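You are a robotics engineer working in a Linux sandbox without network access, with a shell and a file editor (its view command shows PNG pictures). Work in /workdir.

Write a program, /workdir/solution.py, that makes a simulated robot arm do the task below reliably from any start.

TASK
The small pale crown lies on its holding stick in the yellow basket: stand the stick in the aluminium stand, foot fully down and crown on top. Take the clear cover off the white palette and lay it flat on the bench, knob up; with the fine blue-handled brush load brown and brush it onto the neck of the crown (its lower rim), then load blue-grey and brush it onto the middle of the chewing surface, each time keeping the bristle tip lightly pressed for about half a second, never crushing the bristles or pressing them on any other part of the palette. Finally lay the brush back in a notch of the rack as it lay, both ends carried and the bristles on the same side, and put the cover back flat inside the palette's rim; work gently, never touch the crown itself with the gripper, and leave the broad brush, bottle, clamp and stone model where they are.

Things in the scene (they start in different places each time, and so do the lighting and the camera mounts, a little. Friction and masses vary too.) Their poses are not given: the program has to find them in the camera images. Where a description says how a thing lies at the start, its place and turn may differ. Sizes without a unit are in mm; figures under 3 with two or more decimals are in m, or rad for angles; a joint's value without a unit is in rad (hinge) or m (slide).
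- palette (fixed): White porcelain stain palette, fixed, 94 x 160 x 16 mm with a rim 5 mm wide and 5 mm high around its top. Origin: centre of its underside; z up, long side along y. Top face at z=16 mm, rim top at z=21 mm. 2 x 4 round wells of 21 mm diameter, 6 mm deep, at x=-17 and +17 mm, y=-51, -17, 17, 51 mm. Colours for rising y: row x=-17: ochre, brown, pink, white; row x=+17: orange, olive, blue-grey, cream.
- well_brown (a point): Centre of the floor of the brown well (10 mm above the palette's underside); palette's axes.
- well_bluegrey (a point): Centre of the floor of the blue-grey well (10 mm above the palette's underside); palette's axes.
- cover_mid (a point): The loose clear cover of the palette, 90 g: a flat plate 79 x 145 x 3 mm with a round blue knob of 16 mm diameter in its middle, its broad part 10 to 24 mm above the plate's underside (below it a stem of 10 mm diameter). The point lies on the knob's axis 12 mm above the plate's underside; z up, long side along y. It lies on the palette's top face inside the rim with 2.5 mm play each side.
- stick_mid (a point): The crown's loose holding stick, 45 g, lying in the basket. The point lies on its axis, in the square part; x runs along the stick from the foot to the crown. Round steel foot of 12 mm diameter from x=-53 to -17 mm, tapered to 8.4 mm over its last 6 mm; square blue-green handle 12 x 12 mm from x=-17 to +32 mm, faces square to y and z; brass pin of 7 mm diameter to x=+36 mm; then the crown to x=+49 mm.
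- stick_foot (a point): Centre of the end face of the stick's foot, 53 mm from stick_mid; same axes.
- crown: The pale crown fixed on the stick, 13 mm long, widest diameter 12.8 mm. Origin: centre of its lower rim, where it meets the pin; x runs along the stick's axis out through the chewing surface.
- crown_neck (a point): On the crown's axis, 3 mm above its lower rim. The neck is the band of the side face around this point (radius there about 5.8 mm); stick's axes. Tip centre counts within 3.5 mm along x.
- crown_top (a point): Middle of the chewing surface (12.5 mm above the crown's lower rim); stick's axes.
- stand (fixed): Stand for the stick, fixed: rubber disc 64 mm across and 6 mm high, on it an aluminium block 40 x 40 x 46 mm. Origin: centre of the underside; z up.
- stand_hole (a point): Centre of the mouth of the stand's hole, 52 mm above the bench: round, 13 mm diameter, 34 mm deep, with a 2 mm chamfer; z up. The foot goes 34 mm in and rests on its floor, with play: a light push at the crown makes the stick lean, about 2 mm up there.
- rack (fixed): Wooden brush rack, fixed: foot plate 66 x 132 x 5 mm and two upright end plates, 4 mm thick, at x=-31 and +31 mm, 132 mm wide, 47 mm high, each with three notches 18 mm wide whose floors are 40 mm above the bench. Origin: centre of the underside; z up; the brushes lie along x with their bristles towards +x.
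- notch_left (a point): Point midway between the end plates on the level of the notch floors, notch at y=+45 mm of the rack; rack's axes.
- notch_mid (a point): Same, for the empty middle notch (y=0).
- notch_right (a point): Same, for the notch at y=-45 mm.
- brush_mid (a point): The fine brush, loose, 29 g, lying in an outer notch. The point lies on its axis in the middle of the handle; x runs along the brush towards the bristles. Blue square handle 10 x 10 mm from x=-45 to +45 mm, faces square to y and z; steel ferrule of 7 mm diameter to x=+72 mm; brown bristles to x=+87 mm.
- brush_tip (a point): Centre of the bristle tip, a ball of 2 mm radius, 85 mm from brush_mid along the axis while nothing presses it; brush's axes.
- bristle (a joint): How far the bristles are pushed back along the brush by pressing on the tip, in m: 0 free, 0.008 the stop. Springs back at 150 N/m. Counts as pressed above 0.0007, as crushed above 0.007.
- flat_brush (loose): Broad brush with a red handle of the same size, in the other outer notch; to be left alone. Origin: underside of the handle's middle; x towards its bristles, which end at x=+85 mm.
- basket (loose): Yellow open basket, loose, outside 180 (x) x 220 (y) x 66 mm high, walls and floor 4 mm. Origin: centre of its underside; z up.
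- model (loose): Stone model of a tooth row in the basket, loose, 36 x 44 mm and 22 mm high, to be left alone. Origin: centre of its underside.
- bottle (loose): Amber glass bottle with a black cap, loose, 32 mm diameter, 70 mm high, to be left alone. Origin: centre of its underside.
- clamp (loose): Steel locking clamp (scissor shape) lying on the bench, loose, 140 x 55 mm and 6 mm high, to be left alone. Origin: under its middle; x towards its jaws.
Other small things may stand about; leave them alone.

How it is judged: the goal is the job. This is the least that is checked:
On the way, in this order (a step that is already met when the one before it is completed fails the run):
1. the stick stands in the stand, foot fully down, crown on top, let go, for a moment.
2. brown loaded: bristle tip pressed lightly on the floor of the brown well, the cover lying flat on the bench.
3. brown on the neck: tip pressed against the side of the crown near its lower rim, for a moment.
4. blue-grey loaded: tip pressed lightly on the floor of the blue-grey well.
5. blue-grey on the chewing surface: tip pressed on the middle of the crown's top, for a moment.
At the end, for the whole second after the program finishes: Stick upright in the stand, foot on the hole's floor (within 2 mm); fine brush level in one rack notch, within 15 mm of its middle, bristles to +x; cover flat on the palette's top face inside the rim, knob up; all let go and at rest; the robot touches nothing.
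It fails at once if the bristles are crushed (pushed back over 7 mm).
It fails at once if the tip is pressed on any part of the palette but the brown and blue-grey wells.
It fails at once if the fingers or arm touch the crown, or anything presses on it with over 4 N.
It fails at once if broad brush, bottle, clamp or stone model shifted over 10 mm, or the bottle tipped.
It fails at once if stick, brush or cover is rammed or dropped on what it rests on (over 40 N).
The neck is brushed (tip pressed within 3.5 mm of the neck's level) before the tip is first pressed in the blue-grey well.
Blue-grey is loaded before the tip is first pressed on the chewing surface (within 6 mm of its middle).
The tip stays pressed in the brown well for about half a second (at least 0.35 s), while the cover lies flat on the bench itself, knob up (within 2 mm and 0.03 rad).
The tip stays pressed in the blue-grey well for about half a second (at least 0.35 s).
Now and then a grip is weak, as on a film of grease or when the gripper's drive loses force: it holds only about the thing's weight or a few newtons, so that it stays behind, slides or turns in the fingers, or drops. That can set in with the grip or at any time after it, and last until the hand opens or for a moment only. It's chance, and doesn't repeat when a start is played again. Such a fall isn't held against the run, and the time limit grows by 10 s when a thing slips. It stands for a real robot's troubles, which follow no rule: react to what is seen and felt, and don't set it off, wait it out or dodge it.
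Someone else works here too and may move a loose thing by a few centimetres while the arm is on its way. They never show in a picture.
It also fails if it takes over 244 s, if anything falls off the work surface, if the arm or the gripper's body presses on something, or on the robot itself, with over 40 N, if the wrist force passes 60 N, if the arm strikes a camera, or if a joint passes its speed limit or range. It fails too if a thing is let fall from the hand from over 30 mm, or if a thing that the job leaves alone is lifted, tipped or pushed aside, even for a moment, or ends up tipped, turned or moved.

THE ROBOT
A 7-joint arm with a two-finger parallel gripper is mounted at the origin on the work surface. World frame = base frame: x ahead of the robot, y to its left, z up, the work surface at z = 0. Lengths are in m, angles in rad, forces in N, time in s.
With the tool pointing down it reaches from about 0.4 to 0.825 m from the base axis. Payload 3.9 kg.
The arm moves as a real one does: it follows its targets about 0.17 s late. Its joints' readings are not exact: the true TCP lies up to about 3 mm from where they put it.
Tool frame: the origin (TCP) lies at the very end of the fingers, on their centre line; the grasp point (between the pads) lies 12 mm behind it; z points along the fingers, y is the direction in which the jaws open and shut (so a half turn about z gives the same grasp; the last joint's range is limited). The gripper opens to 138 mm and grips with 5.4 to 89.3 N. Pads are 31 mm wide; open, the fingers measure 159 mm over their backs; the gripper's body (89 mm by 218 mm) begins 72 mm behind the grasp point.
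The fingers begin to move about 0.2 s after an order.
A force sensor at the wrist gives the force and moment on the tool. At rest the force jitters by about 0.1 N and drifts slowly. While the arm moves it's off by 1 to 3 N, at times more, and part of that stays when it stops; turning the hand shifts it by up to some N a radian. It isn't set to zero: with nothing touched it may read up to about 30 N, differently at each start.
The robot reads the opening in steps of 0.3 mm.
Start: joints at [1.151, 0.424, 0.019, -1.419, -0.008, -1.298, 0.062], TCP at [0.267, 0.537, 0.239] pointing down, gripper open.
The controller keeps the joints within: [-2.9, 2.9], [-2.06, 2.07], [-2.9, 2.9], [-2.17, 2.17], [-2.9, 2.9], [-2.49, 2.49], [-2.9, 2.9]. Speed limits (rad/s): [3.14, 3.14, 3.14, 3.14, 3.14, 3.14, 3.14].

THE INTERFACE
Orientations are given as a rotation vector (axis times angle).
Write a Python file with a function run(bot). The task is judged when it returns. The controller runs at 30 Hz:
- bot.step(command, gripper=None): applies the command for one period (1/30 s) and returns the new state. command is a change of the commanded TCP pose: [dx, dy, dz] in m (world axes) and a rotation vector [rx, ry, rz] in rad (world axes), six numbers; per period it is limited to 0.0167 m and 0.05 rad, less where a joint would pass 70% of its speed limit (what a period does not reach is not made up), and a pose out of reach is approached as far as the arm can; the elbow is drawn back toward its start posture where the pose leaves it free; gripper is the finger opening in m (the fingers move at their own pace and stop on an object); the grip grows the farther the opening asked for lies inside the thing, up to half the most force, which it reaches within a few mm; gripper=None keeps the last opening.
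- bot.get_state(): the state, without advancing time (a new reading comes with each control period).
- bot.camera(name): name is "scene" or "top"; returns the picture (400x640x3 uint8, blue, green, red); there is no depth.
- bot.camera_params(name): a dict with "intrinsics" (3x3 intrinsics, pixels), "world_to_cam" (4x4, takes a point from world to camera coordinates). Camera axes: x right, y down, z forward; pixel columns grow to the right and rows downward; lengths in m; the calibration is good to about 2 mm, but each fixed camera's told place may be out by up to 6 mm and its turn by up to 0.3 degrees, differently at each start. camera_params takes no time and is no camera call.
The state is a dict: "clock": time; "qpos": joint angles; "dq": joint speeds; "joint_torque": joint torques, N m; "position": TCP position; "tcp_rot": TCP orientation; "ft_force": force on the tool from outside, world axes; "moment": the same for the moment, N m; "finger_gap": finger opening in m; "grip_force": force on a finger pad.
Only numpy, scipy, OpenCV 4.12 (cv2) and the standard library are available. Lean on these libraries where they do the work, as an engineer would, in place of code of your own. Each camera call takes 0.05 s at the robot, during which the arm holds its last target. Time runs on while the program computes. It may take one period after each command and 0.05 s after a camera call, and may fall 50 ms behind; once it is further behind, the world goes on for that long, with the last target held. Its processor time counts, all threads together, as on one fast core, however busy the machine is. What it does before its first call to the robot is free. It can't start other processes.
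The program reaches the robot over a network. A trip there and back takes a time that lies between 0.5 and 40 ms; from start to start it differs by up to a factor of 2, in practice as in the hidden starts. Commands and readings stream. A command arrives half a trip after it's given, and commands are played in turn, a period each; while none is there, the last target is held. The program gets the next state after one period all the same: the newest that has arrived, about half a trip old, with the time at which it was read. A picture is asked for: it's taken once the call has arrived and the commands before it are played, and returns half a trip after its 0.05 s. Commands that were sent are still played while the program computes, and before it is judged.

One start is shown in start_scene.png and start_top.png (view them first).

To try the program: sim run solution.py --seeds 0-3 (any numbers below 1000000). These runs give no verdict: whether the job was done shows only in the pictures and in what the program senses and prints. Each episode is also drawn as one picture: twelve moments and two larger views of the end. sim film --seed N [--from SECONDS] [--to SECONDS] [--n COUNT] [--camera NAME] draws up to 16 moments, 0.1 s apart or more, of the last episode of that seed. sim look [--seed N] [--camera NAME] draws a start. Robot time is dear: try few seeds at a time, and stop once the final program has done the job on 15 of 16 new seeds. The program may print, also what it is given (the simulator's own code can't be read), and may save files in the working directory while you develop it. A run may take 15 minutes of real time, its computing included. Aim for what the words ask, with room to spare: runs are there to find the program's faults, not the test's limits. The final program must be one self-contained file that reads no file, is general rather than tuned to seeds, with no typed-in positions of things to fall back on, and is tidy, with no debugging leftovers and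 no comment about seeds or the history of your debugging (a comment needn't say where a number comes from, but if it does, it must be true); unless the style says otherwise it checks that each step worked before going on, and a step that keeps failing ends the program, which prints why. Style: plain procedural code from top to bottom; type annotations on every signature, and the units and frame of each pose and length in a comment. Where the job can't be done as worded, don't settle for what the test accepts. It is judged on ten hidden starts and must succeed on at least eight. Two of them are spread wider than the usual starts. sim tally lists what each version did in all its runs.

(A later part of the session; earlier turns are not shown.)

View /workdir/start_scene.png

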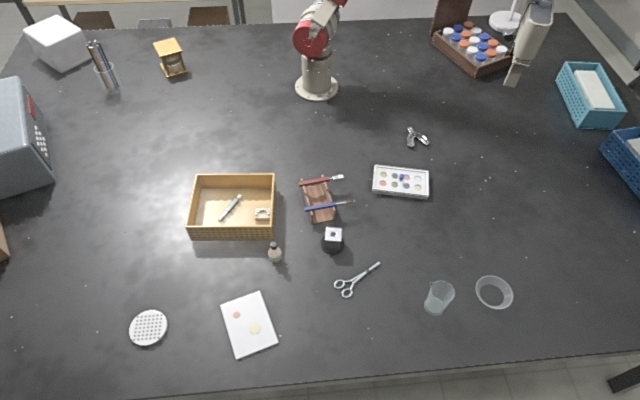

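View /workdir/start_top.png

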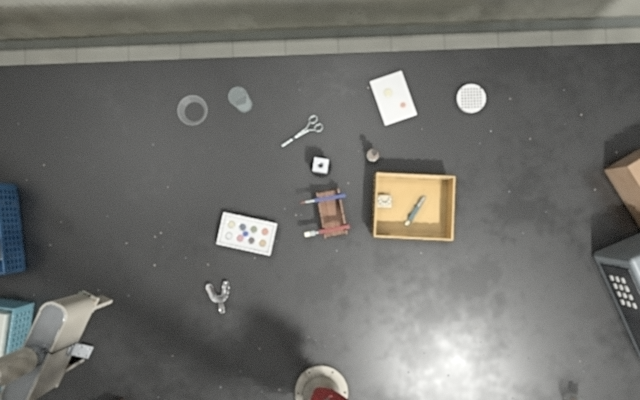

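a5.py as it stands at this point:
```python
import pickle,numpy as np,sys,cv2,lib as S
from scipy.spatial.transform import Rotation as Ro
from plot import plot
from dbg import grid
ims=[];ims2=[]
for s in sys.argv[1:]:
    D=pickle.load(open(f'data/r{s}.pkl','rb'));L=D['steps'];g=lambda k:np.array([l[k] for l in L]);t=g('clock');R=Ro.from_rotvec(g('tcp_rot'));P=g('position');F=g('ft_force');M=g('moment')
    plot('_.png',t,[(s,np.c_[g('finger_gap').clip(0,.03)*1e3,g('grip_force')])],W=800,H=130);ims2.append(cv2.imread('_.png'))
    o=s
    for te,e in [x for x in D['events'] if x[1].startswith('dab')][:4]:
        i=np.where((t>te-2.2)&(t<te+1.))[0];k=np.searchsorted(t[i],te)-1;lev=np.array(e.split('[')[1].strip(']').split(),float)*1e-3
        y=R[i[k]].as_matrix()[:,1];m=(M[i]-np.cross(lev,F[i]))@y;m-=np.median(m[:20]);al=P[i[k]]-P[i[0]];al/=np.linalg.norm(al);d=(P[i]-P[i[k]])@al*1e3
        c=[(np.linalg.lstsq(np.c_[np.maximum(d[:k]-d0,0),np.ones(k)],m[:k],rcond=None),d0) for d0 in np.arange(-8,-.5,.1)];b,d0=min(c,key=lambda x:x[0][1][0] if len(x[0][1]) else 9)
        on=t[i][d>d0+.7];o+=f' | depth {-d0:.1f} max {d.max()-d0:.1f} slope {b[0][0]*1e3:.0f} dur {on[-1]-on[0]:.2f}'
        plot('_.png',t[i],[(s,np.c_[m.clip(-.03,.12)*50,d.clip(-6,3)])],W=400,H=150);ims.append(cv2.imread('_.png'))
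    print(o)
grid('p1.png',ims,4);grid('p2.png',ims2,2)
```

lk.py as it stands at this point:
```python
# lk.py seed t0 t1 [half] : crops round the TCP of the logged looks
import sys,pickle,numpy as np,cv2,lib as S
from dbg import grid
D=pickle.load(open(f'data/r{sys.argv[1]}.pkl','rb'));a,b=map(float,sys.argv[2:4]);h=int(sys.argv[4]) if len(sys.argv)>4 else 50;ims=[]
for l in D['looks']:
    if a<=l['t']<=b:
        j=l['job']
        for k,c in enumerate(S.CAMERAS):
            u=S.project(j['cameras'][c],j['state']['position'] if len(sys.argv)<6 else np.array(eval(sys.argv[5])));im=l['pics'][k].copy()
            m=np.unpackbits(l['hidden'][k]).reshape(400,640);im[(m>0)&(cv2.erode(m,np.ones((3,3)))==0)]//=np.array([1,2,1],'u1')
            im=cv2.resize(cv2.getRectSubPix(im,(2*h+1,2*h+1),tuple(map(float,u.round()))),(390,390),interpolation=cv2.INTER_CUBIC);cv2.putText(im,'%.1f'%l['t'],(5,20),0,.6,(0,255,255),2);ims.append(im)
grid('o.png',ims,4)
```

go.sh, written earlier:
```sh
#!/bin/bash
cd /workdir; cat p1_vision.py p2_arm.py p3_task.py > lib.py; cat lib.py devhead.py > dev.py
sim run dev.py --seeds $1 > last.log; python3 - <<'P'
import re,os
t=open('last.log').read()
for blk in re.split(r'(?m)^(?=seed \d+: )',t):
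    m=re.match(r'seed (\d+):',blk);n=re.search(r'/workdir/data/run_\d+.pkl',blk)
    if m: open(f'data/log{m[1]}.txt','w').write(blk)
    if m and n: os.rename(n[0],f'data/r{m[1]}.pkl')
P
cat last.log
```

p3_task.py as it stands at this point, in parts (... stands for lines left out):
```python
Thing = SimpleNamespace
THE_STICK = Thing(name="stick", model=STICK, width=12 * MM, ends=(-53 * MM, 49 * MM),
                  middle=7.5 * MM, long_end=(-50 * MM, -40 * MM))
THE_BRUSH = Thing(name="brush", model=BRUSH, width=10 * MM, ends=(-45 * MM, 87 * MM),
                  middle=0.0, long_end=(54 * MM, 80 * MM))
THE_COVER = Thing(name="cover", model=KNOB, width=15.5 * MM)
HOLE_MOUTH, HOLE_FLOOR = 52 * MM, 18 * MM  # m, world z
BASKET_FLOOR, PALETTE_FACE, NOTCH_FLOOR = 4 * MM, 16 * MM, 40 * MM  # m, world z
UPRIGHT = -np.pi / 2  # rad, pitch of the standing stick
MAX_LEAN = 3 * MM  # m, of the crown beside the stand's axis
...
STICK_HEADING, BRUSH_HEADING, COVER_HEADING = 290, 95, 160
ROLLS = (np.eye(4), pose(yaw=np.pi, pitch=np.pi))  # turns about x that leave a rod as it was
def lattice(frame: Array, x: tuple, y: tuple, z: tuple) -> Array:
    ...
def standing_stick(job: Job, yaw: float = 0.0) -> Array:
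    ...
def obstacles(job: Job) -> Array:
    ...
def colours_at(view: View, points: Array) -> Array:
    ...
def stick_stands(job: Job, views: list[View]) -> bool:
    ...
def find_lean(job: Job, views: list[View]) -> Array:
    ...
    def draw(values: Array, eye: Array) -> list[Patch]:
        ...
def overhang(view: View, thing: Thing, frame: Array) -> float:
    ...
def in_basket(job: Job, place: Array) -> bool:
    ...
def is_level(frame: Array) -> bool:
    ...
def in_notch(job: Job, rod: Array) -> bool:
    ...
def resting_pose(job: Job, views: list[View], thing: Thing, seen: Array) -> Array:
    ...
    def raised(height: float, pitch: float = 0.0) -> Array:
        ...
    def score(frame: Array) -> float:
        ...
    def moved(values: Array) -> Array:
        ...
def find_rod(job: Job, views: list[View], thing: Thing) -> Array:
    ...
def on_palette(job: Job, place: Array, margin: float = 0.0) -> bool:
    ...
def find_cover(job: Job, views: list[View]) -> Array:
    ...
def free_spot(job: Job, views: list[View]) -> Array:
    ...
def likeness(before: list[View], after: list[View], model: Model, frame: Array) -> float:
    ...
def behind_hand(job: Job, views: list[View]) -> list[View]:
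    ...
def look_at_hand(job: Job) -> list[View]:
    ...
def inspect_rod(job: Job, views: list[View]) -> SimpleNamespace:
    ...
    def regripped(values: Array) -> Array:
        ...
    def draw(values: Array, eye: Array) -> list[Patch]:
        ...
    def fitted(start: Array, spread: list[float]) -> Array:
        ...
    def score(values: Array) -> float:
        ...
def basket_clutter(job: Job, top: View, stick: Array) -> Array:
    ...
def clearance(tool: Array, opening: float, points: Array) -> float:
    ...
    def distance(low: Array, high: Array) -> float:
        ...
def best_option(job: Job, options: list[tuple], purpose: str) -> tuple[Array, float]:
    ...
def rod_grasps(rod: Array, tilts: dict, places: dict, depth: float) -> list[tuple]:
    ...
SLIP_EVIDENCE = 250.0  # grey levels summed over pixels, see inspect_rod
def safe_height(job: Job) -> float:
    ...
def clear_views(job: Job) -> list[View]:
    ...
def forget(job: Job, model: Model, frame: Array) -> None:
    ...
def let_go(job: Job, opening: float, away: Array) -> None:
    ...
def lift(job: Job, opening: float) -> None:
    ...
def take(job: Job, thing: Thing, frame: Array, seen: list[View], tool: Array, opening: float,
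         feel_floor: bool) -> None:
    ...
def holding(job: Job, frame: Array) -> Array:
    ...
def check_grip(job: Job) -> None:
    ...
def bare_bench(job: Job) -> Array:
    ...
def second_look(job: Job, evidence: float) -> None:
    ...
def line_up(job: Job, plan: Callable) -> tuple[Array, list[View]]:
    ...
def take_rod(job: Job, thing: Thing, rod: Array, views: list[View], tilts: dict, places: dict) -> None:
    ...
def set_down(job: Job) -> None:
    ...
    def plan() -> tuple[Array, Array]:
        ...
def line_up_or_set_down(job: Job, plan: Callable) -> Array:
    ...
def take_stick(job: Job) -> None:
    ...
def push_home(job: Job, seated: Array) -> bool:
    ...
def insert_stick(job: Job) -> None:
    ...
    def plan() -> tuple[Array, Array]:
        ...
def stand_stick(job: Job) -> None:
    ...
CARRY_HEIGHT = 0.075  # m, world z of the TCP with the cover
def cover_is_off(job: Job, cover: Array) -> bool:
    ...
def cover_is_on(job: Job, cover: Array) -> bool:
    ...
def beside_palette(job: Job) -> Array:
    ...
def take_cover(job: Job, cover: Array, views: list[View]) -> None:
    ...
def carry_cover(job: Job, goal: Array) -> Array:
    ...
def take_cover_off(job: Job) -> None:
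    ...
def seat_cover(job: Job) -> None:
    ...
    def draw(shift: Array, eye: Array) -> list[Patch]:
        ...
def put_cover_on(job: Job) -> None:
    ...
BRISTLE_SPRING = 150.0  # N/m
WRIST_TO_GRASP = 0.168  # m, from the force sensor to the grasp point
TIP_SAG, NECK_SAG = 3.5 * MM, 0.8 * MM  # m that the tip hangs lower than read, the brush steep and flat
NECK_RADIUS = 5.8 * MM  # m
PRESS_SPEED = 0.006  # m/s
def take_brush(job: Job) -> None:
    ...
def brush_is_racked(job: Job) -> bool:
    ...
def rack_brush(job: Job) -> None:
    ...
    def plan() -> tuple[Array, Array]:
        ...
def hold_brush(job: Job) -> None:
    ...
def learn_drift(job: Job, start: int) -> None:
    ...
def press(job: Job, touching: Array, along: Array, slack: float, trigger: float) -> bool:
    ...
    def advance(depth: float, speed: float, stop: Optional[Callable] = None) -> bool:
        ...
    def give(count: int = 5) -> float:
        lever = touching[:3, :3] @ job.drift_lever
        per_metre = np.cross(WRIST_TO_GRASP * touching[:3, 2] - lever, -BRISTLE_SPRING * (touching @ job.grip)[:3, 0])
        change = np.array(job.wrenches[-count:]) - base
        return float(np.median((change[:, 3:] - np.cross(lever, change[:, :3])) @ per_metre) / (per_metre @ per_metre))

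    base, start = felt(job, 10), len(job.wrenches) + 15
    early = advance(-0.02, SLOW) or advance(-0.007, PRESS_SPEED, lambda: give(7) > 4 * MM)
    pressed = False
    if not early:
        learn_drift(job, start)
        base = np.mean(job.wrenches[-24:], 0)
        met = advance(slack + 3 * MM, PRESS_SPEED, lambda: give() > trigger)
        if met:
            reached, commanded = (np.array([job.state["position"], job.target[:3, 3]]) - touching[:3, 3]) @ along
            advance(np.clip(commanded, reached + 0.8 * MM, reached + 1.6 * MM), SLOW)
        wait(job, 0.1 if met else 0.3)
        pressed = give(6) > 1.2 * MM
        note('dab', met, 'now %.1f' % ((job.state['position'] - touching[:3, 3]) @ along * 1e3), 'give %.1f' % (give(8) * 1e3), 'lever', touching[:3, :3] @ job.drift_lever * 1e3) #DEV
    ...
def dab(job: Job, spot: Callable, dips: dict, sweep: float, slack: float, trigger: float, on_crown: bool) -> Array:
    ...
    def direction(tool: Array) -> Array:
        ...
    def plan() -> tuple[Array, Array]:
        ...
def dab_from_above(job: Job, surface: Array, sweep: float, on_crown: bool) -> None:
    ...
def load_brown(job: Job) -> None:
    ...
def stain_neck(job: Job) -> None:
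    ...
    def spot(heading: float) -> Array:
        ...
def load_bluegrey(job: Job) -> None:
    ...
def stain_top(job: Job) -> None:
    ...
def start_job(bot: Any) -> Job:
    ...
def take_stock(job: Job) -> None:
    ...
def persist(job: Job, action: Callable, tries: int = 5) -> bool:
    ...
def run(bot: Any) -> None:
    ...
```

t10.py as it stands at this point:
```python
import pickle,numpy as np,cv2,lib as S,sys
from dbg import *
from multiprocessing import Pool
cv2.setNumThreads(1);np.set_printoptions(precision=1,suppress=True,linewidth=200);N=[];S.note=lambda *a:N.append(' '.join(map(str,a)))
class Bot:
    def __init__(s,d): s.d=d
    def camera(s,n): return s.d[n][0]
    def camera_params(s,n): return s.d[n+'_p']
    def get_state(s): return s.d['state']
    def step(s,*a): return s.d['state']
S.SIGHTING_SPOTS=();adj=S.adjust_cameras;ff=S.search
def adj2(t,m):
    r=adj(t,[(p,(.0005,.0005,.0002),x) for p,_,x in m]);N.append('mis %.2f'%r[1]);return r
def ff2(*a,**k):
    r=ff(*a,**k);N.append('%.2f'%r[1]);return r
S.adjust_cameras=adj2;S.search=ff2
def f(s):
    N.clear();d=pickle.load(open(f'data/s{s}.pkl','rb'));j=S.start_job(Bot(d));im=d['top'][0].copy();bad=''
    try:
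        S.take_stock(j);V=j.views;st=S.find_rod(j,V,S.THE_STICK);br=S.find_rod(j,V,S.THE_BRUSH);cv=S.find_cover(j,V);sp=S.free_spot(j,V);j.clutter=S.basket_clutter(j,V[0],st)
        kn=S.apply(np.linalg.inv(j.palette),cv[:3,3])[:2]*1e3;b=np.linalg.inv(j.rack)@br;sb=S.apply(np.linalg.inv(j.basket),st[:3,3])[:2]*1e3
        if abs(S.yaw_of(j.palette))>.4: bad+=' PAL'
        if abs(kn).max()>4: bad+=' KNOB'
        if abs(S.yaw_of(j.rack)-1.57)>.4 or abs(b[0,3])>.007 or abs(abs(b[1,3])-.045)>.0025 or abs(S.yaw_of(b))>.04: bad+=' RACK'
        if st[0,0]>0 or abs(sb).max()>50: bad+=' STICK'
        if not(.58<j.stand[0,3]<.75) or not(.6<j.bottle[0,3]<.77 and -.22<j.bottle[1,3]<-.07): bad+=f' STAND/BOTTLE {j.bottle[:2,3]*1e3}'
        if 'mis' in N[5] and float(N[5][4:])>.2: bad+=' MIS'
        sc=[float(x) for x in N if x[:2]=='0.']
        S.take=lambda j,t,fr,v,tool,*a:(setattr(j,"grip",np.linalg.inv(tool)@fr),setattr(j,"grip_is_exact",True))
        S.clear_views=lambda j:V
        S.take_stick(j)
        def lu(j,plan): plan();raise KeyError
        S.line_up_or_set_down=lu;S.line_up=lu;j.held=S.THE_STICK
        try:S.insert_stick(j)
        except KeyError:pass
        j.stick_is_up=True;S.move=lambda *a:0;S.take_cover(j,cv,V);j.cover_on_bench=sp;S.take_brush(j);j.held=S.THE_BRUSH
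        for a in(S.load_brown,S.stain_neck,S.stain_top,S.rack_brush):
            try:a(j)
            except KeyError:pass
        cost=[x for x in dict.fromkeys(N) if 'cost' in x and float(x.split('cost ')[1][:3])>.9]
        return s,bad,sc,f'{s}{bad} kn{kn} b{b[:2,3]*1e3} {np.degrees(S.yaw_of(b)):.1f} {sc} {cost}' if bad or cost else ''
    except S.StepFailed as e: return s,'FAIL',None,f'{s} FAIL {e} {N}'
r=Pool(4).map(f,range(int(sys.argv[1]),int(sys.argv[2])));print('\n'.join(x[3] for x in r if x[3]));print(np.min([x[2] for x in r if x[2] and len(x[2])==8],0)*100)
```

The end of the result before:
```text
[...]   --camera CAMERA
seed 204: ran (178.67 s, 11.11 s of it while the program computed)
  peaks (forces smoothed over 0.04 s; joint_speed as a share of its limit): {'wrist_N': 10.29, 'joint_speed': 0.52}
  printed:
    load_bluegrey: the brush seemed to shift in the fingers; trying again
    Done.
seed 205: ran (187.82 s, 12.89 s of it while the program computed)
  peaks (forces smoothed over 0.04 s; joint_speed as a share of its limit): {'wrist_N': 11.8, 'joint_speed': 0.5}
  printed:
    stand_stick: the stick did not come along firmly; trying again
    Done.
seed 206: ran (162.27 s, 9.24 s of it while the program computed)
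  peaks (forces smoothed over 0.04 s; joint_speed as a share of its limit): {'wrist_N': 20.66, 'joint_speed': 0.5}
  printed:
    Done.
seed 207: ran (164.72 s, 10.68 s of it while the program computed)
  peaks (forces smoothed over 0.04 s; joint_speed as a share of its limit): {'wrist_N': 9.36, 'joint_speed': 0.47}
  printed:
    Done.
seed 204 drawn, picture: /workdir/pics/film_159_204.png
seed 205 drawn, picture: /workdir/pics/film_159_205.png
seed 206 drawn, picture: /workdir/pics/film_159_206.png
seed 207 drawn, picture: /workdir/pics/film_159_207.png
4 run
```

```bash
cd /workdir && sim run solution.py --seeds 208-211 | grep -v drawn; ./go.sh 206 | grep -v -e found -e "cover (" -e inspect; python3 a5.py 206; python3 - <<'P'
import pickle,numpy as np
L=pickle.load(open('/workdir/data/r206.pkl','rb'))['steps'];t=np.array([l['clock'] for l in L]);F=np.array([l['ft_force'] for l in L])
from scipy.ndimage import median_filter
d=np.linalg.norm(F-median_filter(F,(151,1)),axis=1)
for a in range(0,170,2):
    m=(t>=a)&(t<a+2)
    if m.any() and d[m].max()>8: print(a,t[m][d[m].argmax()].round(1),d[m].max().round(1))
P
```

```text
seed 208: ran (164.7 s, 9.62 s of it while the program computed)
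  peaks (forces smoothed over 0.04 s; joint_speed as a share of its limit): {'wrist_N': 10.0, 'joint_speed': 0.55}
  printed:
    Done.
seed 209: ran (166.21 s, 10.03 s of it while the program computed)
  peaks (forces smoothed over 0.04 s; joint_speed as a share of its limit): {'wrist_N': 10.69, 'joint_speed': 0.49}
  printed:
    Done.
seed 210: ran (165.4 s, 10.02 s of it while the program computed)
  peaks (forces smoothed over 0.04 s; joint_speed as a share of its limit): {'wrist_N': 11.99, 'joint_speed': 0.41}
  printed:
    Done.
seed 211: ran (188.65 s, 11.22 s of it while the program computed)
  peaks (forces smoothed over 0.04 s; joint_speed as a share of its limit): {'wrist_N': 9.77, 'joint_speed': 0.49}
  printed:
    stand_stick: the stick did not come along firmly; trying again
    Done.
4 run
seed 206: ran (163.39 s, 9.57 s of it while the program computed)
  peaks (forces smoothed over 0.04 s; joint_speed as a share of its limit): {'wrist_N': 12.24, 'joint_speed': 0.5}
      12.7 calib misfit 0.14
      12.7 take the stick cost 0.4 yaw 167 tilt -11 open 36 clear 11 margin 0.21
      20.6 touch True [ 493.7 -264.4    7.4] F [-2.9  1.4 10.4]
      23.2 took stick gap 11.8 force 45
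      35.7 inserted at [0.3 1.1 2.2]
      50.6 took cover gap 15.0 force 45
      73.3 took brush gap 9.8 force 45
      85.6 dab True now -0.3 give 4.2 lever [  9.2 -37.    3.2]
      92.2 lean [-0.5 -0.3  2.7]
      99.7 dab True now 2.0 give 2.6 lever [  9.9 -15.1 -34.7]
     112.0 dab True now -0.6 give 3.6 lever [ 11.8 -38.5   4.9]
     116.1 lean [ 3.4 -0.6  7.9]
     123.2 dab True now 1.6 give 3.4 lever [ 11.9 -41.5   5.5]
     132.6 brush short [ 0.  -0.1 -0.1]
     149.4 took cover gap 15.0 force 45
     152.3 cover hand err [-0.4 -1.   0. ]
     156.0 cover short [-0.  -0.1 -0.5]
    Done.
     161.9 end
1 run
206 | depth 2.3 max 2.6 slope 29 dur 0.67 | depth 3.7 max 3.9 slope 12 dur 0.93 | depth 1.8 max 2.1 slope 36 dur 0.60 | depth 3.1 max 3.4 slope 18 dur 0.83
20 20.8 12.3
132 132.5 8.6
```

```bash
cd /workdir && sim film --seed 206 --from 97.7 --to 99.7 --n 2 --camera scene; cp pics/part_0_206.png a.png 2>/dev/null; ls -t pics | head -3; grep inspect data/log206.txt | cut -c1-150; python3 lk.py 206 90 119 26 "tuple(__import__('pickle').load(open('data/r206.pkl','rb'))['looks'][-1]['job']['stand'][:2,3])+(0.11,)"
```

View /workdir/p1.png

```text
picture: /workdir/pics/part_1_206.png
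part_1_206.png
film_164_206.png
film_163_211.png
      23.2 inspect firm [-1.1 -0.6  2.2 -0.3 -1.  -1.6] loose [  -0.9   -1.1    2.9  -17.5   -7.2 -727.7] gain 3417 DIFFERS
      29.1 inspect firm [-0.9  0.  -1.2  1.8  0.4 -0.7] loose [-0.8  0.  -1.2  2.1  0.3 -4.6] gain 214 
      73.3 inspect firm [ 0.1 -0.7 -2.3  3.9  0.6 -1.9] loose [   0.1   -1.1   -3.9    6.5   -3.4 -122.2] gain 580 DIFFERS
      78.8 inspect firm [-0.8 -0.4 -2.3  2.6  0.7 -4. ] loose [-1.  -0.4 -2.6  3.6  1.1 -9.9] gain 107 
      80.8 inspect firm [-0.1 -0.8 -1.2  2.7  0.4 -7.3] loose [ -0.5  -0.8  -2.    5.2   0.9 -14.6] gain 297 
      92.2 inspect firm [ 0.7 -0.5  1.5  1.3  0.6  1.7] loose [ 0.7 -1.1  1.2  1.9  4.2 60.2] gain 290 
      94.5 inspect firm [ 1.4 -0.2  1.1 -0.1  1.1 -2.9] loose [ 2.  -0.2 -0.2 -0.6  3.5 17.2] gain 224 
     105.4 inspect firm [-0.8 -0.7 -2.3  2.2  0.2 -6.8] loose [ -1.   -0.7  -2.5   4.2   0.8 -14.4] gain 50 
     107.3 inspect firm [-1.  -0.1 -1.9  2.  -0.1 -5.4] loose [ -1.1  -0.1  -2.3   3.7   0.4 -17.9] gain 327 
     116.1 inspect firm [ 0.1 -0.6 -0.4  5.1  0.2 -1.1] loose [ 0.2 -0.5  0.1  6.   0.1 -2.2] gain -35 
     118.2 inspect firm [-0.  -0.7 -0.4  5.   0.2  0.5] loose [-0.  -0.7 -0.4  5.5  0.3 -1.9] gain -333 
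     129.1 inspect firm [-0.4 -2.4 -2.   3.4  1.9 -3.4] loose [ -0.3  -2.6  -2.8   4.3   2.8 -19.4] gain 124
```

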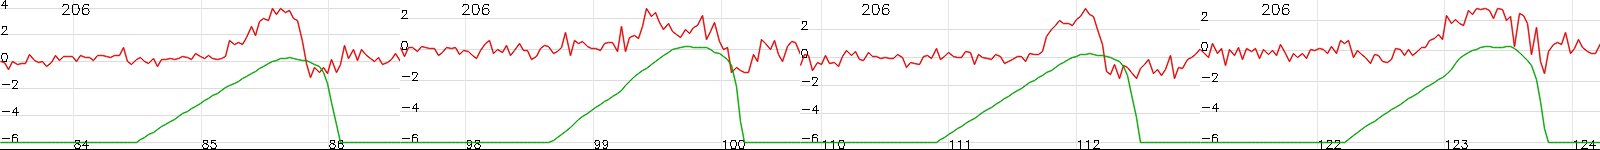

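```bash
cd /workdir && sim film --seed 206 --from 99.6 --to 99.7 --n 1 --camera scene; sim film --seed 206 --from 99.6 --to 99.7 --n 1 --camera top; python3 - <<'P'
import cv2,glob,os
for f in sorted(glob.glob('/workdir/pics/part_*_206.png')): print(f,cv2.imread(f).shape)
P
```

View /workdir/o.png

```text
picture: /workdir/pics/part_2_206.png
picture: /workdir/pics/part_3_206.png
/workdir/pics/part_1_206.png (450, 1200, 3)
/workdir/pics/part_2_206.png (450, 1200, 3)
/workdir/pics/part_3_206.png (450, 1200, 3)
```

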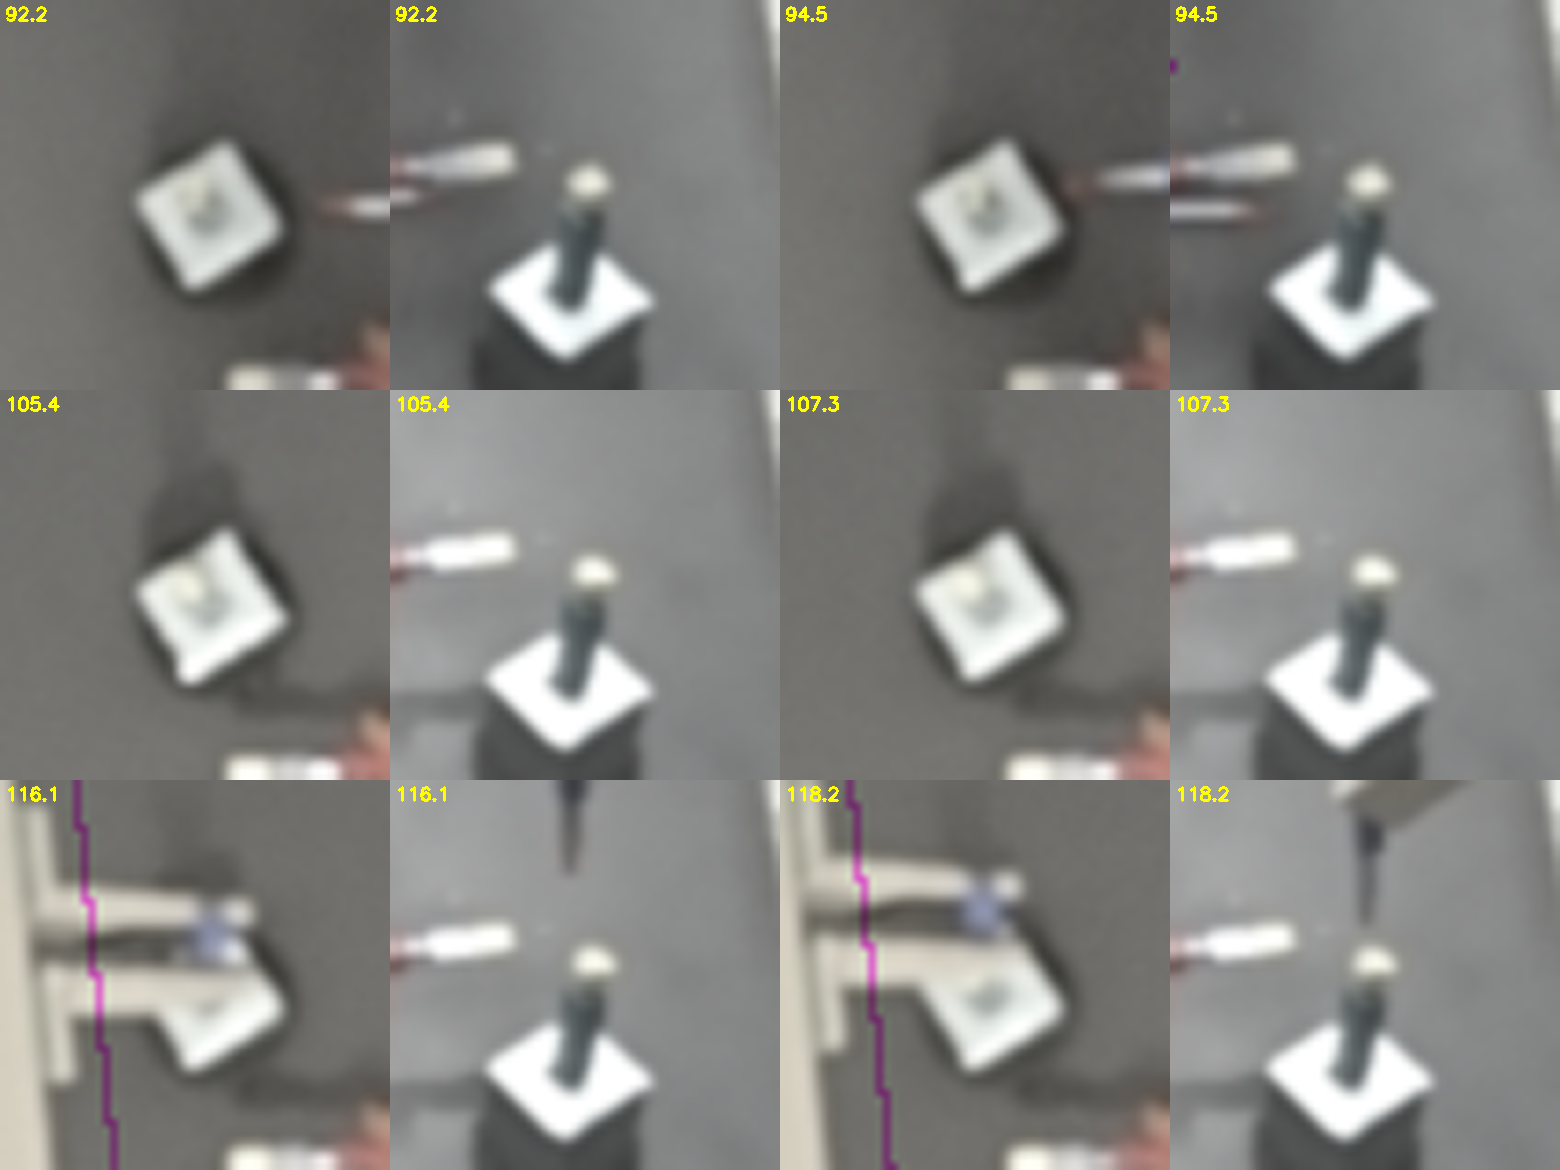

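```bash
cd /workdir && python3 - <<'P'
import cv2,numpy as np
a=cv2.imread('pics/part_2_206.png')[:,:600];b=cv2.imread('pics/part_3_206.png')[:,:600]
cv2.imwrite('o.png',np.hstack([cv2.resize(a[190:290,270:370],None,fx=8,fy=8,interpolation=cv2.INTER_CUBIC),cv2.resize(b[150:250,240:340],None,fx=8,fy=8,interpolation=cv2.INTER_CUBIC)]))
P
```

View /workdir/o.png

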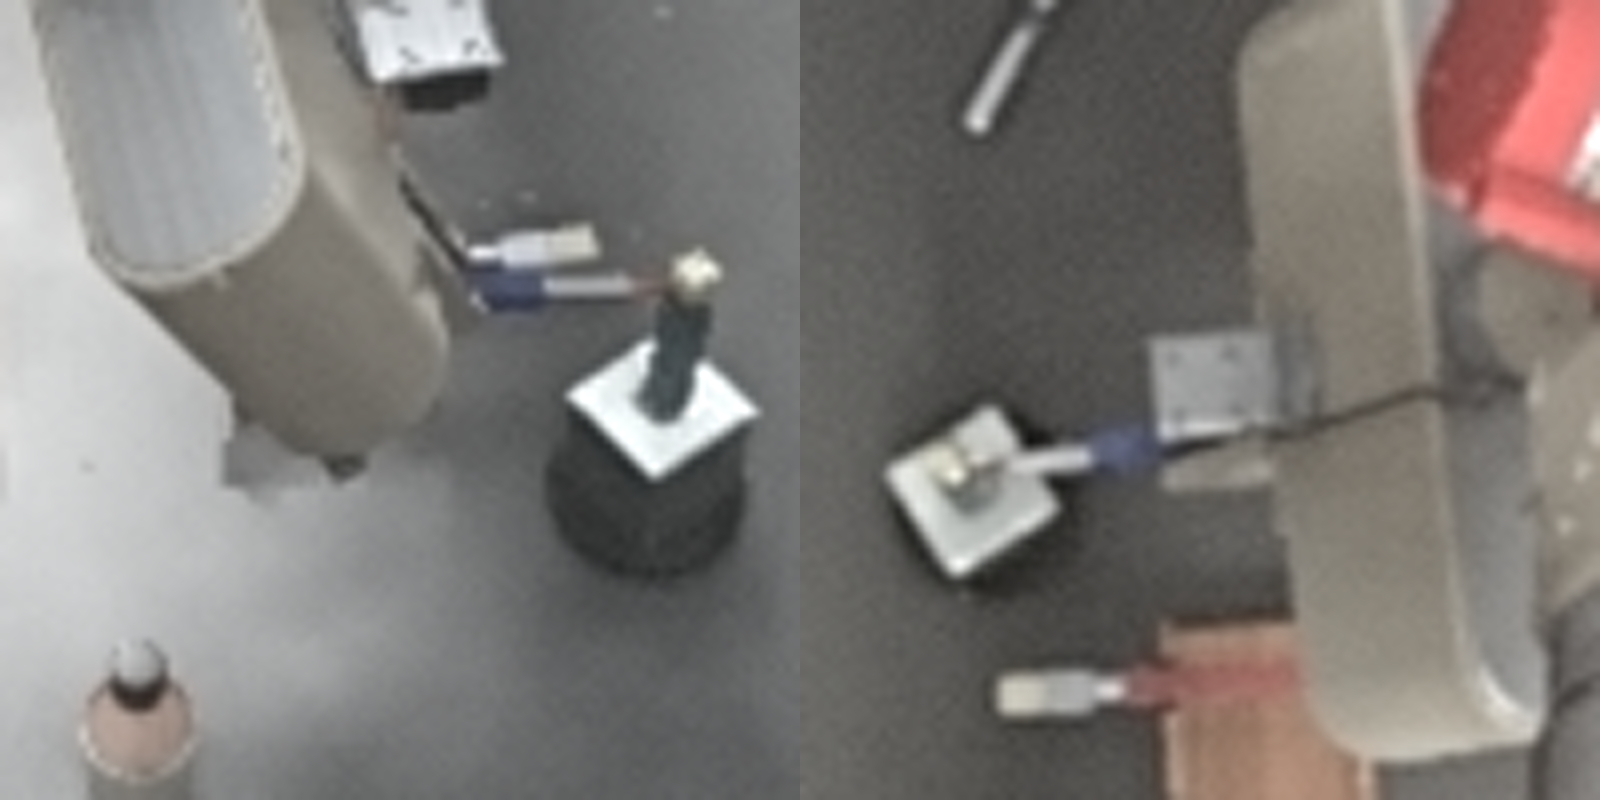

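```bash
cd /workdir && python3 - <<'P'
def rep(a,b,n=1):
    global s
    assert s.count(a)==n,(a,s.count(a))
    s=s.replace(a,b)
s=open('p3_task.py').read()
rep('''        pressed = give(6) > 1.2 * MM
''','''        if 1.0 * MM < give(6) < trigger + 0.4 * MM:  # felt only lightly, as when the stick leans away
            move(job, shifted(job.target, 1.2 * MM * along), PRESS_SPEED)
            wait(job, 0.2)
        pressed = give(6) > 1.2 * MM
''')
open('p3_task.py','w').write(s)
P
cat p1_vision.py p2_arm.py p3_task.py > lib.py
cat > t15.py <<'P'
import pickle,numpy as np,cv2,lib as S,sys,os
from multiprocessing import Pool
cv2.setNumThreads(1);np.set_printoptions(precision=0,suppress=True,linewidth=200);N=[];S.note=lambda *a:N.append(' '.join(map(str,a)))
exec(open('t10.py').read().split('def f(s)')[0].split("\n",4)[4].replace("S.note=","_="))
K=('palette','stand','rack','basket','bottle','stick')
def g(s):
    d=pickle.load(open(f'data/s{s}.pkl','rb'));j=S.start_job(Bot(d));S.take_stock(j);j.stick=S.find_rod(j,j.views,S.THE_STICK)
    c=S.apply(np.linalg.inv(j.basket@S.pose(yaw=S.wrap(S.yaw_of(j.basket),np.pi)-S.yaw_of(j.basket))),S.basket_clutter(j,j.views[0],j.stick))
    return np.array([np.r_[getattr(j,k)[:2,3],S.yaw_of(getattr(j,k))] for k in K]),j.notch,c
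if not os.path.exists('data/poses.pkl'): pickle.dump(Pool(4).map(g,range(120)),open('data/poses.pkl','wb'))
R=pickle.load(open('data/poses.pkl','rb'));A=np.array([r[0] for r in R]);A[:,5,2]%=2*np.pi;A[:,3,2]=S.wrap(A[:,3,2],np.pi);A[:,1,2]=S.wrap(A[:,1,2],np.pi/2)
m=A.mean(0);print((A.min(0)*[1e3,1e3,57]).tolist().__repr__()[:0],'\n',np.c_[A.min(0),A.max(0)]*[1e3,1e3,57,1e3,1e3,57])
def f(s):
    N.clear();P=m+(A[s]-m)*1.5;j=S.start_job(Bot(pickle.load(open('data/s0.pkl','rb'))))
    for k,p in zip(K,P): setattr(j,k,S.pose((p[0],p[1],.01 if k=='stick' else 0),p[2]))
    j.notch=R[s][1];j.clutter=S.apply(j.basket,R[s][2]);d=lambda a,b:np.linalg.norm((a-b)[:2,3])
    ins=lambda T,p,h:(np.abs(S.apply(np.linalg.inv(T),p)[:2])<h).all()
    if ins(j.rack,j.stand[:3,3],(.065,.098)) or d(j.stand,j.bottle)<.05 or ins(j.basket,j.stand[:3,3],(.122,.142)) or d(j.rack,j.basket)<.16 or d(j.rack,j.palette)<.125: return 'skip'
    S.take=lambda j,t,fr,v,tool,*a:(setattr(j,"grip",np.linalg.inv(tool)@fr),setattr(j,"grip_is_exact",True))
    S.clear_views=lambda j:[0];S.find_basket=lambda v:j.basket;S.basket_clutter=lambda *a:j.clutter;S.move=lambda *a:0
    S.find_rod=lambda j,v,t:j.stick if t is S.THE_STICK else j.rack@S.pose((0,j.notch,.045))
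    def lu(j,plan): plan();raise KeyError
    S.line_up_or_set_down=lu;S.line_up=lu
    try:
        for a,h in((S.take_stick,None),(S.insert_stick,S.THE_STICK),(lambda j:(setattr(j,'stick_is_up',True),S.take_cover(j,S.shifted(j.palette,.016*S.Z),0)),None),(S.take_brush,None),(S.load_brown,S.THE_BRUSH),(S.stain_neck,S.THE_BRUSH),(S.stain_top,S.THE_BRUSH),(S.rack_brush,S.THE_BRUSH)):
            j.held=h
            try:a(j)
            except KeyError:pass
    except S.StepFailed as e: return f'{s} FAIL {e} {N[-2:]} stand in rack {S.apply(np.linalg.inv(j.rack),j.stand[:3,3])*1e3} notch {j.notch}'
    c=[x for x in dict.fromkeys(N) if 'cost' in x and float(x.split('cost ')[1][:3])>1.9];return f'{s} {c}' if c else ''
r=Pool(4).map(f,range(120));print('\n'.join(x for x in r if x and x!='skip'),'\nskipped',r.count('skip'))
P
OMP_NUM_THREADS=1 python3 t15.py
```

```text
 
 [[ 426.  184.  -17.  565.  344.   17.]
 [ 586. -105.  -34.  717.   87.   34.]
 [ 457.  -99.   78.  566.   59.  101.]
 [ 407. -371.  -22.  558. -221.   21.]
 [ 628. -188.   -0.  748.  -88.   -0.]
 [ 400. -409.  105.  575. -239.  248.]]
17 ['take the brush cost 2.8 yaw -106 tilt 16 open 36 clear 12 margin 0.04']
41 ['take the brush cost 2.1 yaw 106 tilt 58 open 36 clear 7 margin 0.77']
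42 ['take the brush cost 2.1 yaw -100 tilt 8 open 36 clear 11 margin 0.40']
64 ['take the brush cost 2.1 yaw -88 tilt 8 open 36 clear 11 margin 0.42'] 
skipped 3
```

```bash
cd /workdir && grep -v '#DEV' lib.py > solution.py; awk 'length>120' solution.py; md5sum solution.py; sim run solution.py --seeds 300-303 | grep -v drawn;  sim run solution.py --seeds 304-307 | grep -v drawn
```

```text
d7e6481ebc1a88dbb65591c6b4045bcf  solution.py
seed 300: ran (167.74 s, 10.13 s of it while the program computed)
  peaks (forces smoothed over 0.04 s; joint_speed as a share of its limit): {'wrist_N': 8.21, 'joint_speed': 0.48}
  printed:
    Done.
seed 301: ran (186.59 s, 11.91 s of it while the program computed)
  peaks (forces smoothed over 0.04 s; joint_speed as a share of its limit): {'wrist_N': 9.74, 'joint_speed': 0.57}
  printed:
    stand_stick: the stick did not come along firmly; trying again
    Done.
seed 302: ran (164.28 s, 8.64 s of it while the program computed)
  peaks (forces smoothed over 0.04 s; joint_speed as a share of its limit): {'wrist_N': 7.57, 'joint_speed': 0.44}
  printed:
    Done.
seed 303: ran (166.63 s, 9.2 s of it while the program computed)
  peaks (forces smoothed over 0.04 s; joint_speed as a share of its limit): {'wrist_N': 10.86, 'joint_speed': 0.49}
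  printed:
    Done.
4 run
seed 304: ran (168.57 s, 11.13 s of it while the program computed)
  peaks (forces smoothed over 0.04 s; joint_speed as a share of its limit): {'wrist_N': 8.11, 'joint_speed': 0.53}
  printed:
    Done.
seed 305: ran (165.17 s, 10.79 s of it while the program computed)
  peaks (forces smoothed over 0.04 s; joint_speed as a share of its limit): {'wrist_N': 12.41, 'joint_speed': 0.46}
  printed:
    Done.
seed 306: ran (184.62 s, 13.35 s of it while the program computed)
  peaks (forces smoothed over 0.04 s; joint_speed as a share of its limit): {'wrist_N': 7.61, 'joint_speed': 0.46}
  printed:
    stand_stick: the stick did not come along firmly; trying again
    Done.
seed 307: ran (165.17 s, 9.85 s of it while the program computed)
  peaks (forces smoothed over 0.04 s; joint_speed as a share of its limit): {'wrist_N': 12.56, 'joint_speed': 0.4}
  printed:
    Done.
4 run
```

```bash
cd /workdir && sim run solution.py --seeds 308-311 | grep -v drawn;  sim run solution.py --seeds 312-315 | grep -v drawn; sim tally | tail -14
```

```text
seed 308: ran (168.23 s, 10.18 s of it while the program computed)
  peaks (forces smoothed over 0.04 s; joint_speed as a share of its limit): {'wrist_N': 9.44, 'joint_speed': 0.54}
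  printed:
    Done.
seed 309: ran (168.11 s, 9.78 s of it while the program computed)
  peaks (forces smoothed over 0.04 s; joint_speed as a share of its limit): {'wrist_N': 9.85, 'joint_speed': 0.47}
  printed:
    Done.
seed 310: ran (165.44 s, 9.53 s of it while the program computed)
  peaks (forces smoothed over 0.04 s; joint_speed as a share of its limit): {'wrist_N': 10.38, 'joint_speed': 0.48}
  printed:
    Done.
seed 311: ran (164.56 s, 10.07 s of it while the program computed)
  peaks (forces smoothed over 0.04 s; joint_speed as a share of its limit): {'wrist_N': 11.71, 'joint_speed': 0.57}
  printed:
    Done.
4 run
seed 312: ran (166.12 s, 10.58 s of it while the program computed)
  peaks (forces smoothed over 0.04 s; joint_speed as a share of its limit): {'wrist_N': 10.14, 'joint_speed': 0.51}
  printed:
    Done.
seed 313: ran (186.99 s, 12.28 s of it while the program computed)
  peaks (forces smoothed over 0.04 s; joint_speed as a share of its limit): {'wrist_N': 10.98, 'joint_speed': 0.46}
  printed:
    stand_stick: the stick did not come along firmly; trying again
    Done.
seed 314: ran (170.71 s, 12.18 s of it while the program computed)
  peaks (forces smoothed over 0.04 s; joint_speed as a share of its limit): {'wrist_N': 12.89, 'joint_speed': 0.48}
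  printed:
    Done.
seed 315: ran (162.29 s, 9.64 s of it while the program computed)
  peaks (forces smoothed over 0.04 s; joint_speed as a share of its limit): {'wrist_N': 9.19, 'joint_speed': 0.43}
  printed:
    Done.
4 run
versions 1-9: 140 runs
version 10, dev_11.py: 1 runs, on seeds 11; peak wrist force 13 N, highest fall 119 mm, largest shift of a thing to be left alone 0 mm
version 11, dev_12.py: 1 runs, on seeds 12; peak wrist force 9 N, highest fall 0 mm, largest shift of a thing to be left alone 0 mm
version 12, dev_13.py: 1 runs, on seeds 13; peak wrist force 8 N, highest fall 116 mm, largest shift of a thing to be left alone 0 mm
version 13, dev_14.py: 1 runs, on seeds 14; peak wrist force 8 N, highest fall 53 mm, largest shift of a thing to be left alone 0 mm
version 14, dev_16.py: 1 runs, on seeds 16; peak wrist force 9 N, highest fall 80 mm, largest shift of a thing to be left alone 0 mm
version 15, dev_18.py: 1 runs, on seeds 18; peak wrist force 13 N, highest fall 29 mm, largest shift of a thing to be left alone 0 mm
version 16, dev_17.py: 1 runs, on seeds 17; peak wrist force 13 N, highest fall 182 mm, largest shift of a thing to be left alone 0 mm
version 17, dev_15.py: 1 runs, on seeds 15; peak wrist force 15 N, highest fall 55 mm, largest shift of a thing to be left alone 0 mm
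version 18, dev_37,118,9.py: 3 runs, on seeds 9,37,118; peak wrist force 12 N, highest fall 0 mm, largest shift of a thing to be left alone 0 mm
version 19, solution.py: 12 runs, on seeds 200-211; peak wrist force 21 N, highest fall 0 mm, largest shift of a thing to be left alone 0 mm
version 20, dev_206.py: 1 runs, on seeds 206; peak wrist force 12 N, highest fall 0 mm, largest shift of a thing to be left alone 0 mm
version 21, solution.py as it stands: 16 runs, on seeds 300-315; peak wrist force 13 N, highest fall 1 mm, largest shift of a thing to be left alone 0 mm
```

```bash
cd /workdir && python3 - <<'P'
import cv2,glob,numpy as np
ims=[]
for s in range(300,316):
    im=cv2.imread(sorted(glob.glob(f'pics/film_*_{s}.png'))[-1])[675:,600:]
    c=cv2.resize(im[140:310,230:490],None,fx=1.9,fy=1.9,interpolation=cv2.INTER_CUBIC);cv2.putText(c,str(s),(5,20),0,.6,(0,255,255),2);ims.append(c)
cv2.imwrite('o.png',np.vstack([np.hstack(ims[k:k+4]) for k in range(0,16,4)]))
P
md5sum solution.py; grep -n -e "^import" -e "^from" -e "open(" -e "print(" solution.py; wc -l solution.py
```

View /workdir/o.png

```text
d7e6481ebc1a88dbb65591c6b4045bcf  solution.py
9:from types import SimpleNamespace
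10:from typing import Any, Callable, Optional, Sequence
12:import cv2
13:import numpy as np
14:from scipy.ndimage import uniform_filter1d
15:from scipy.optimize import least_squares
16:from scipy.spatial.distance import cdist
17:from scipy.spatial.transform import Rotation
1638:            print(f"{action.__name__}: {reason}; {'trying again' if left else 'giving up'}")
1650:    print("Done.")
1650 solution.py
```

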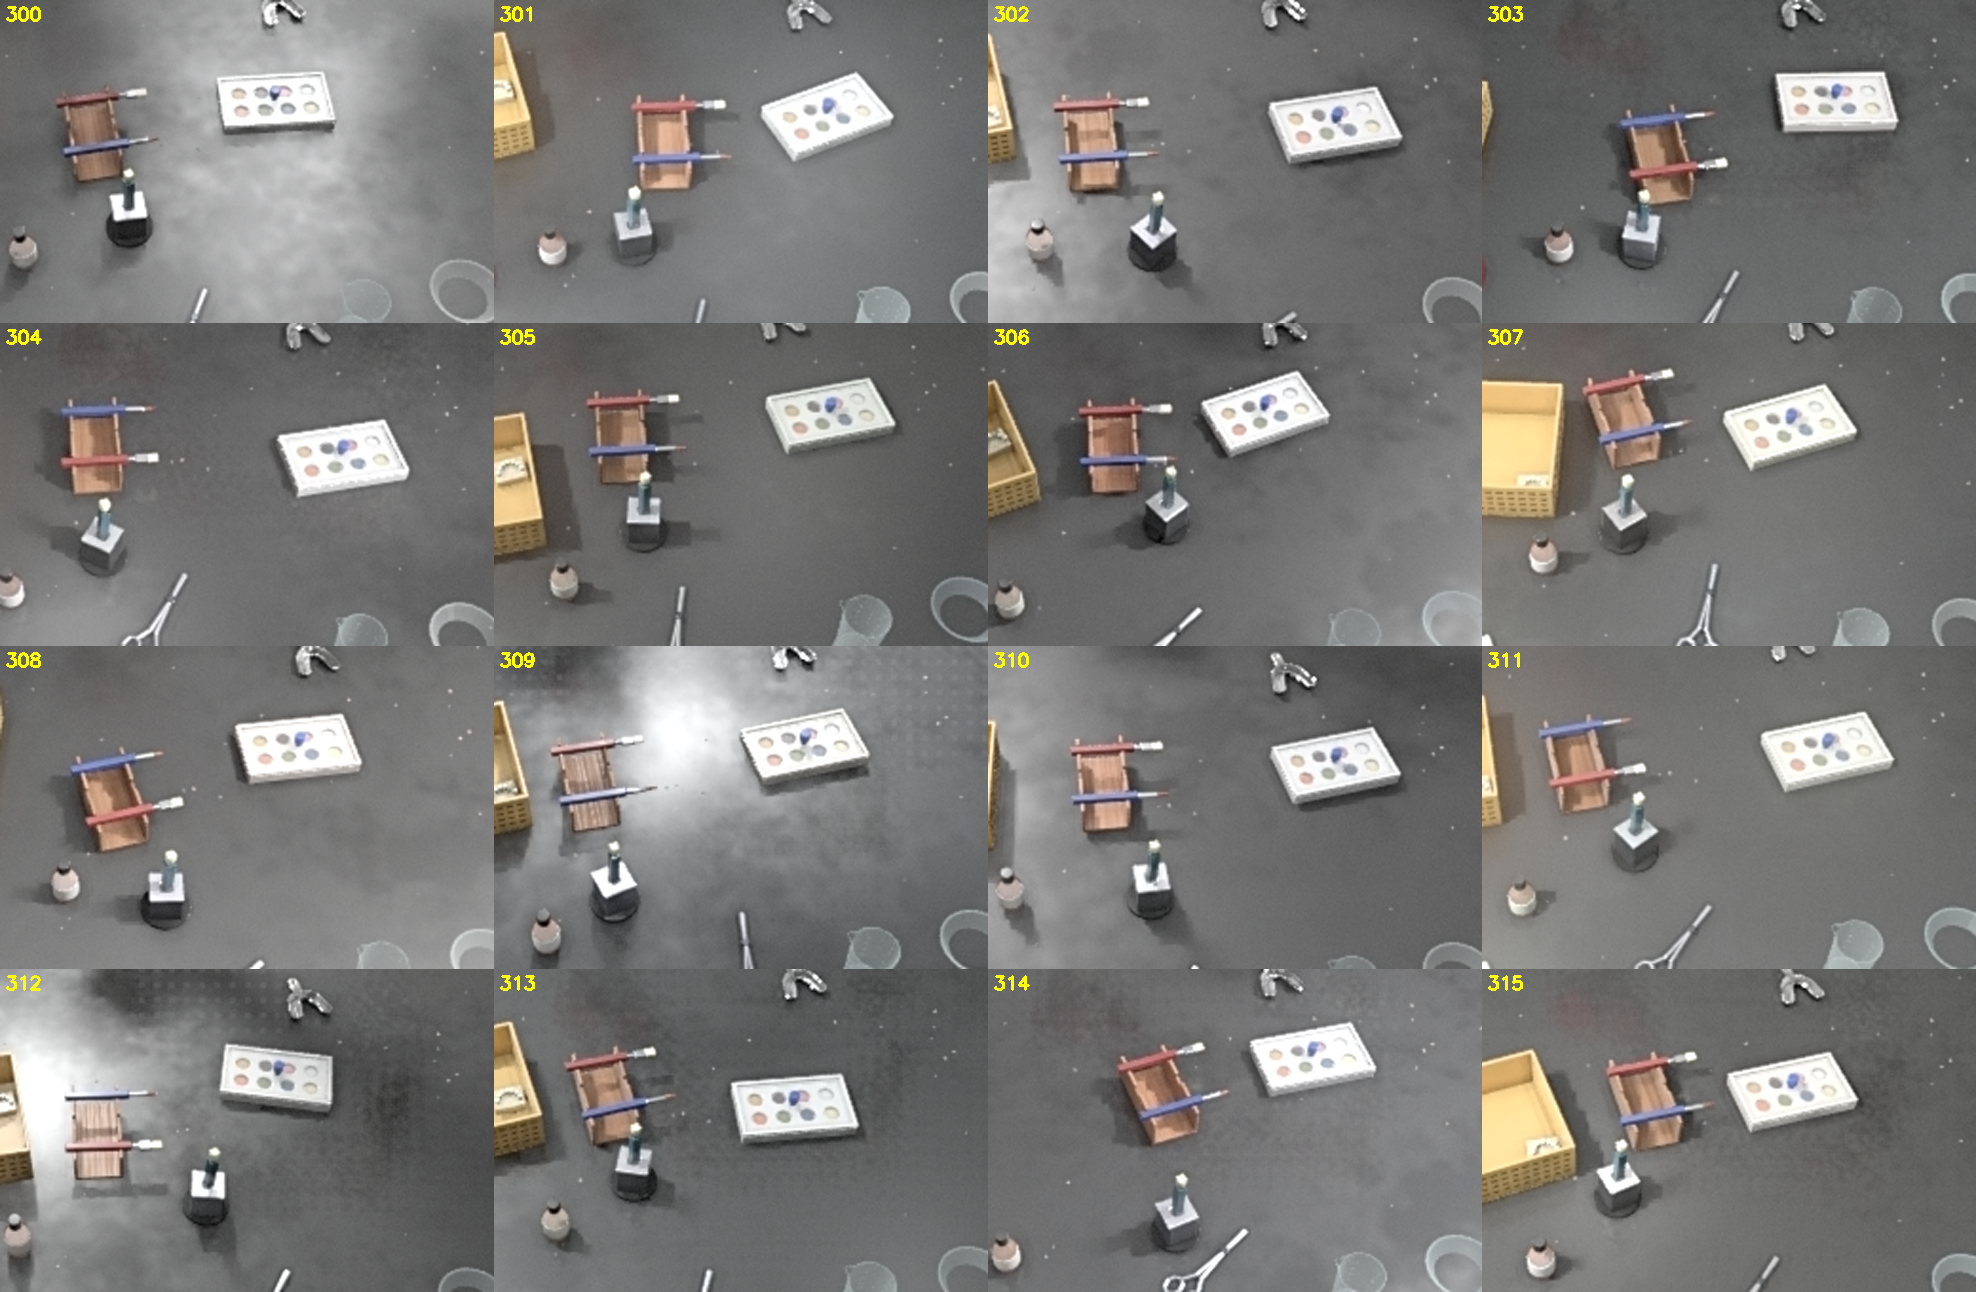

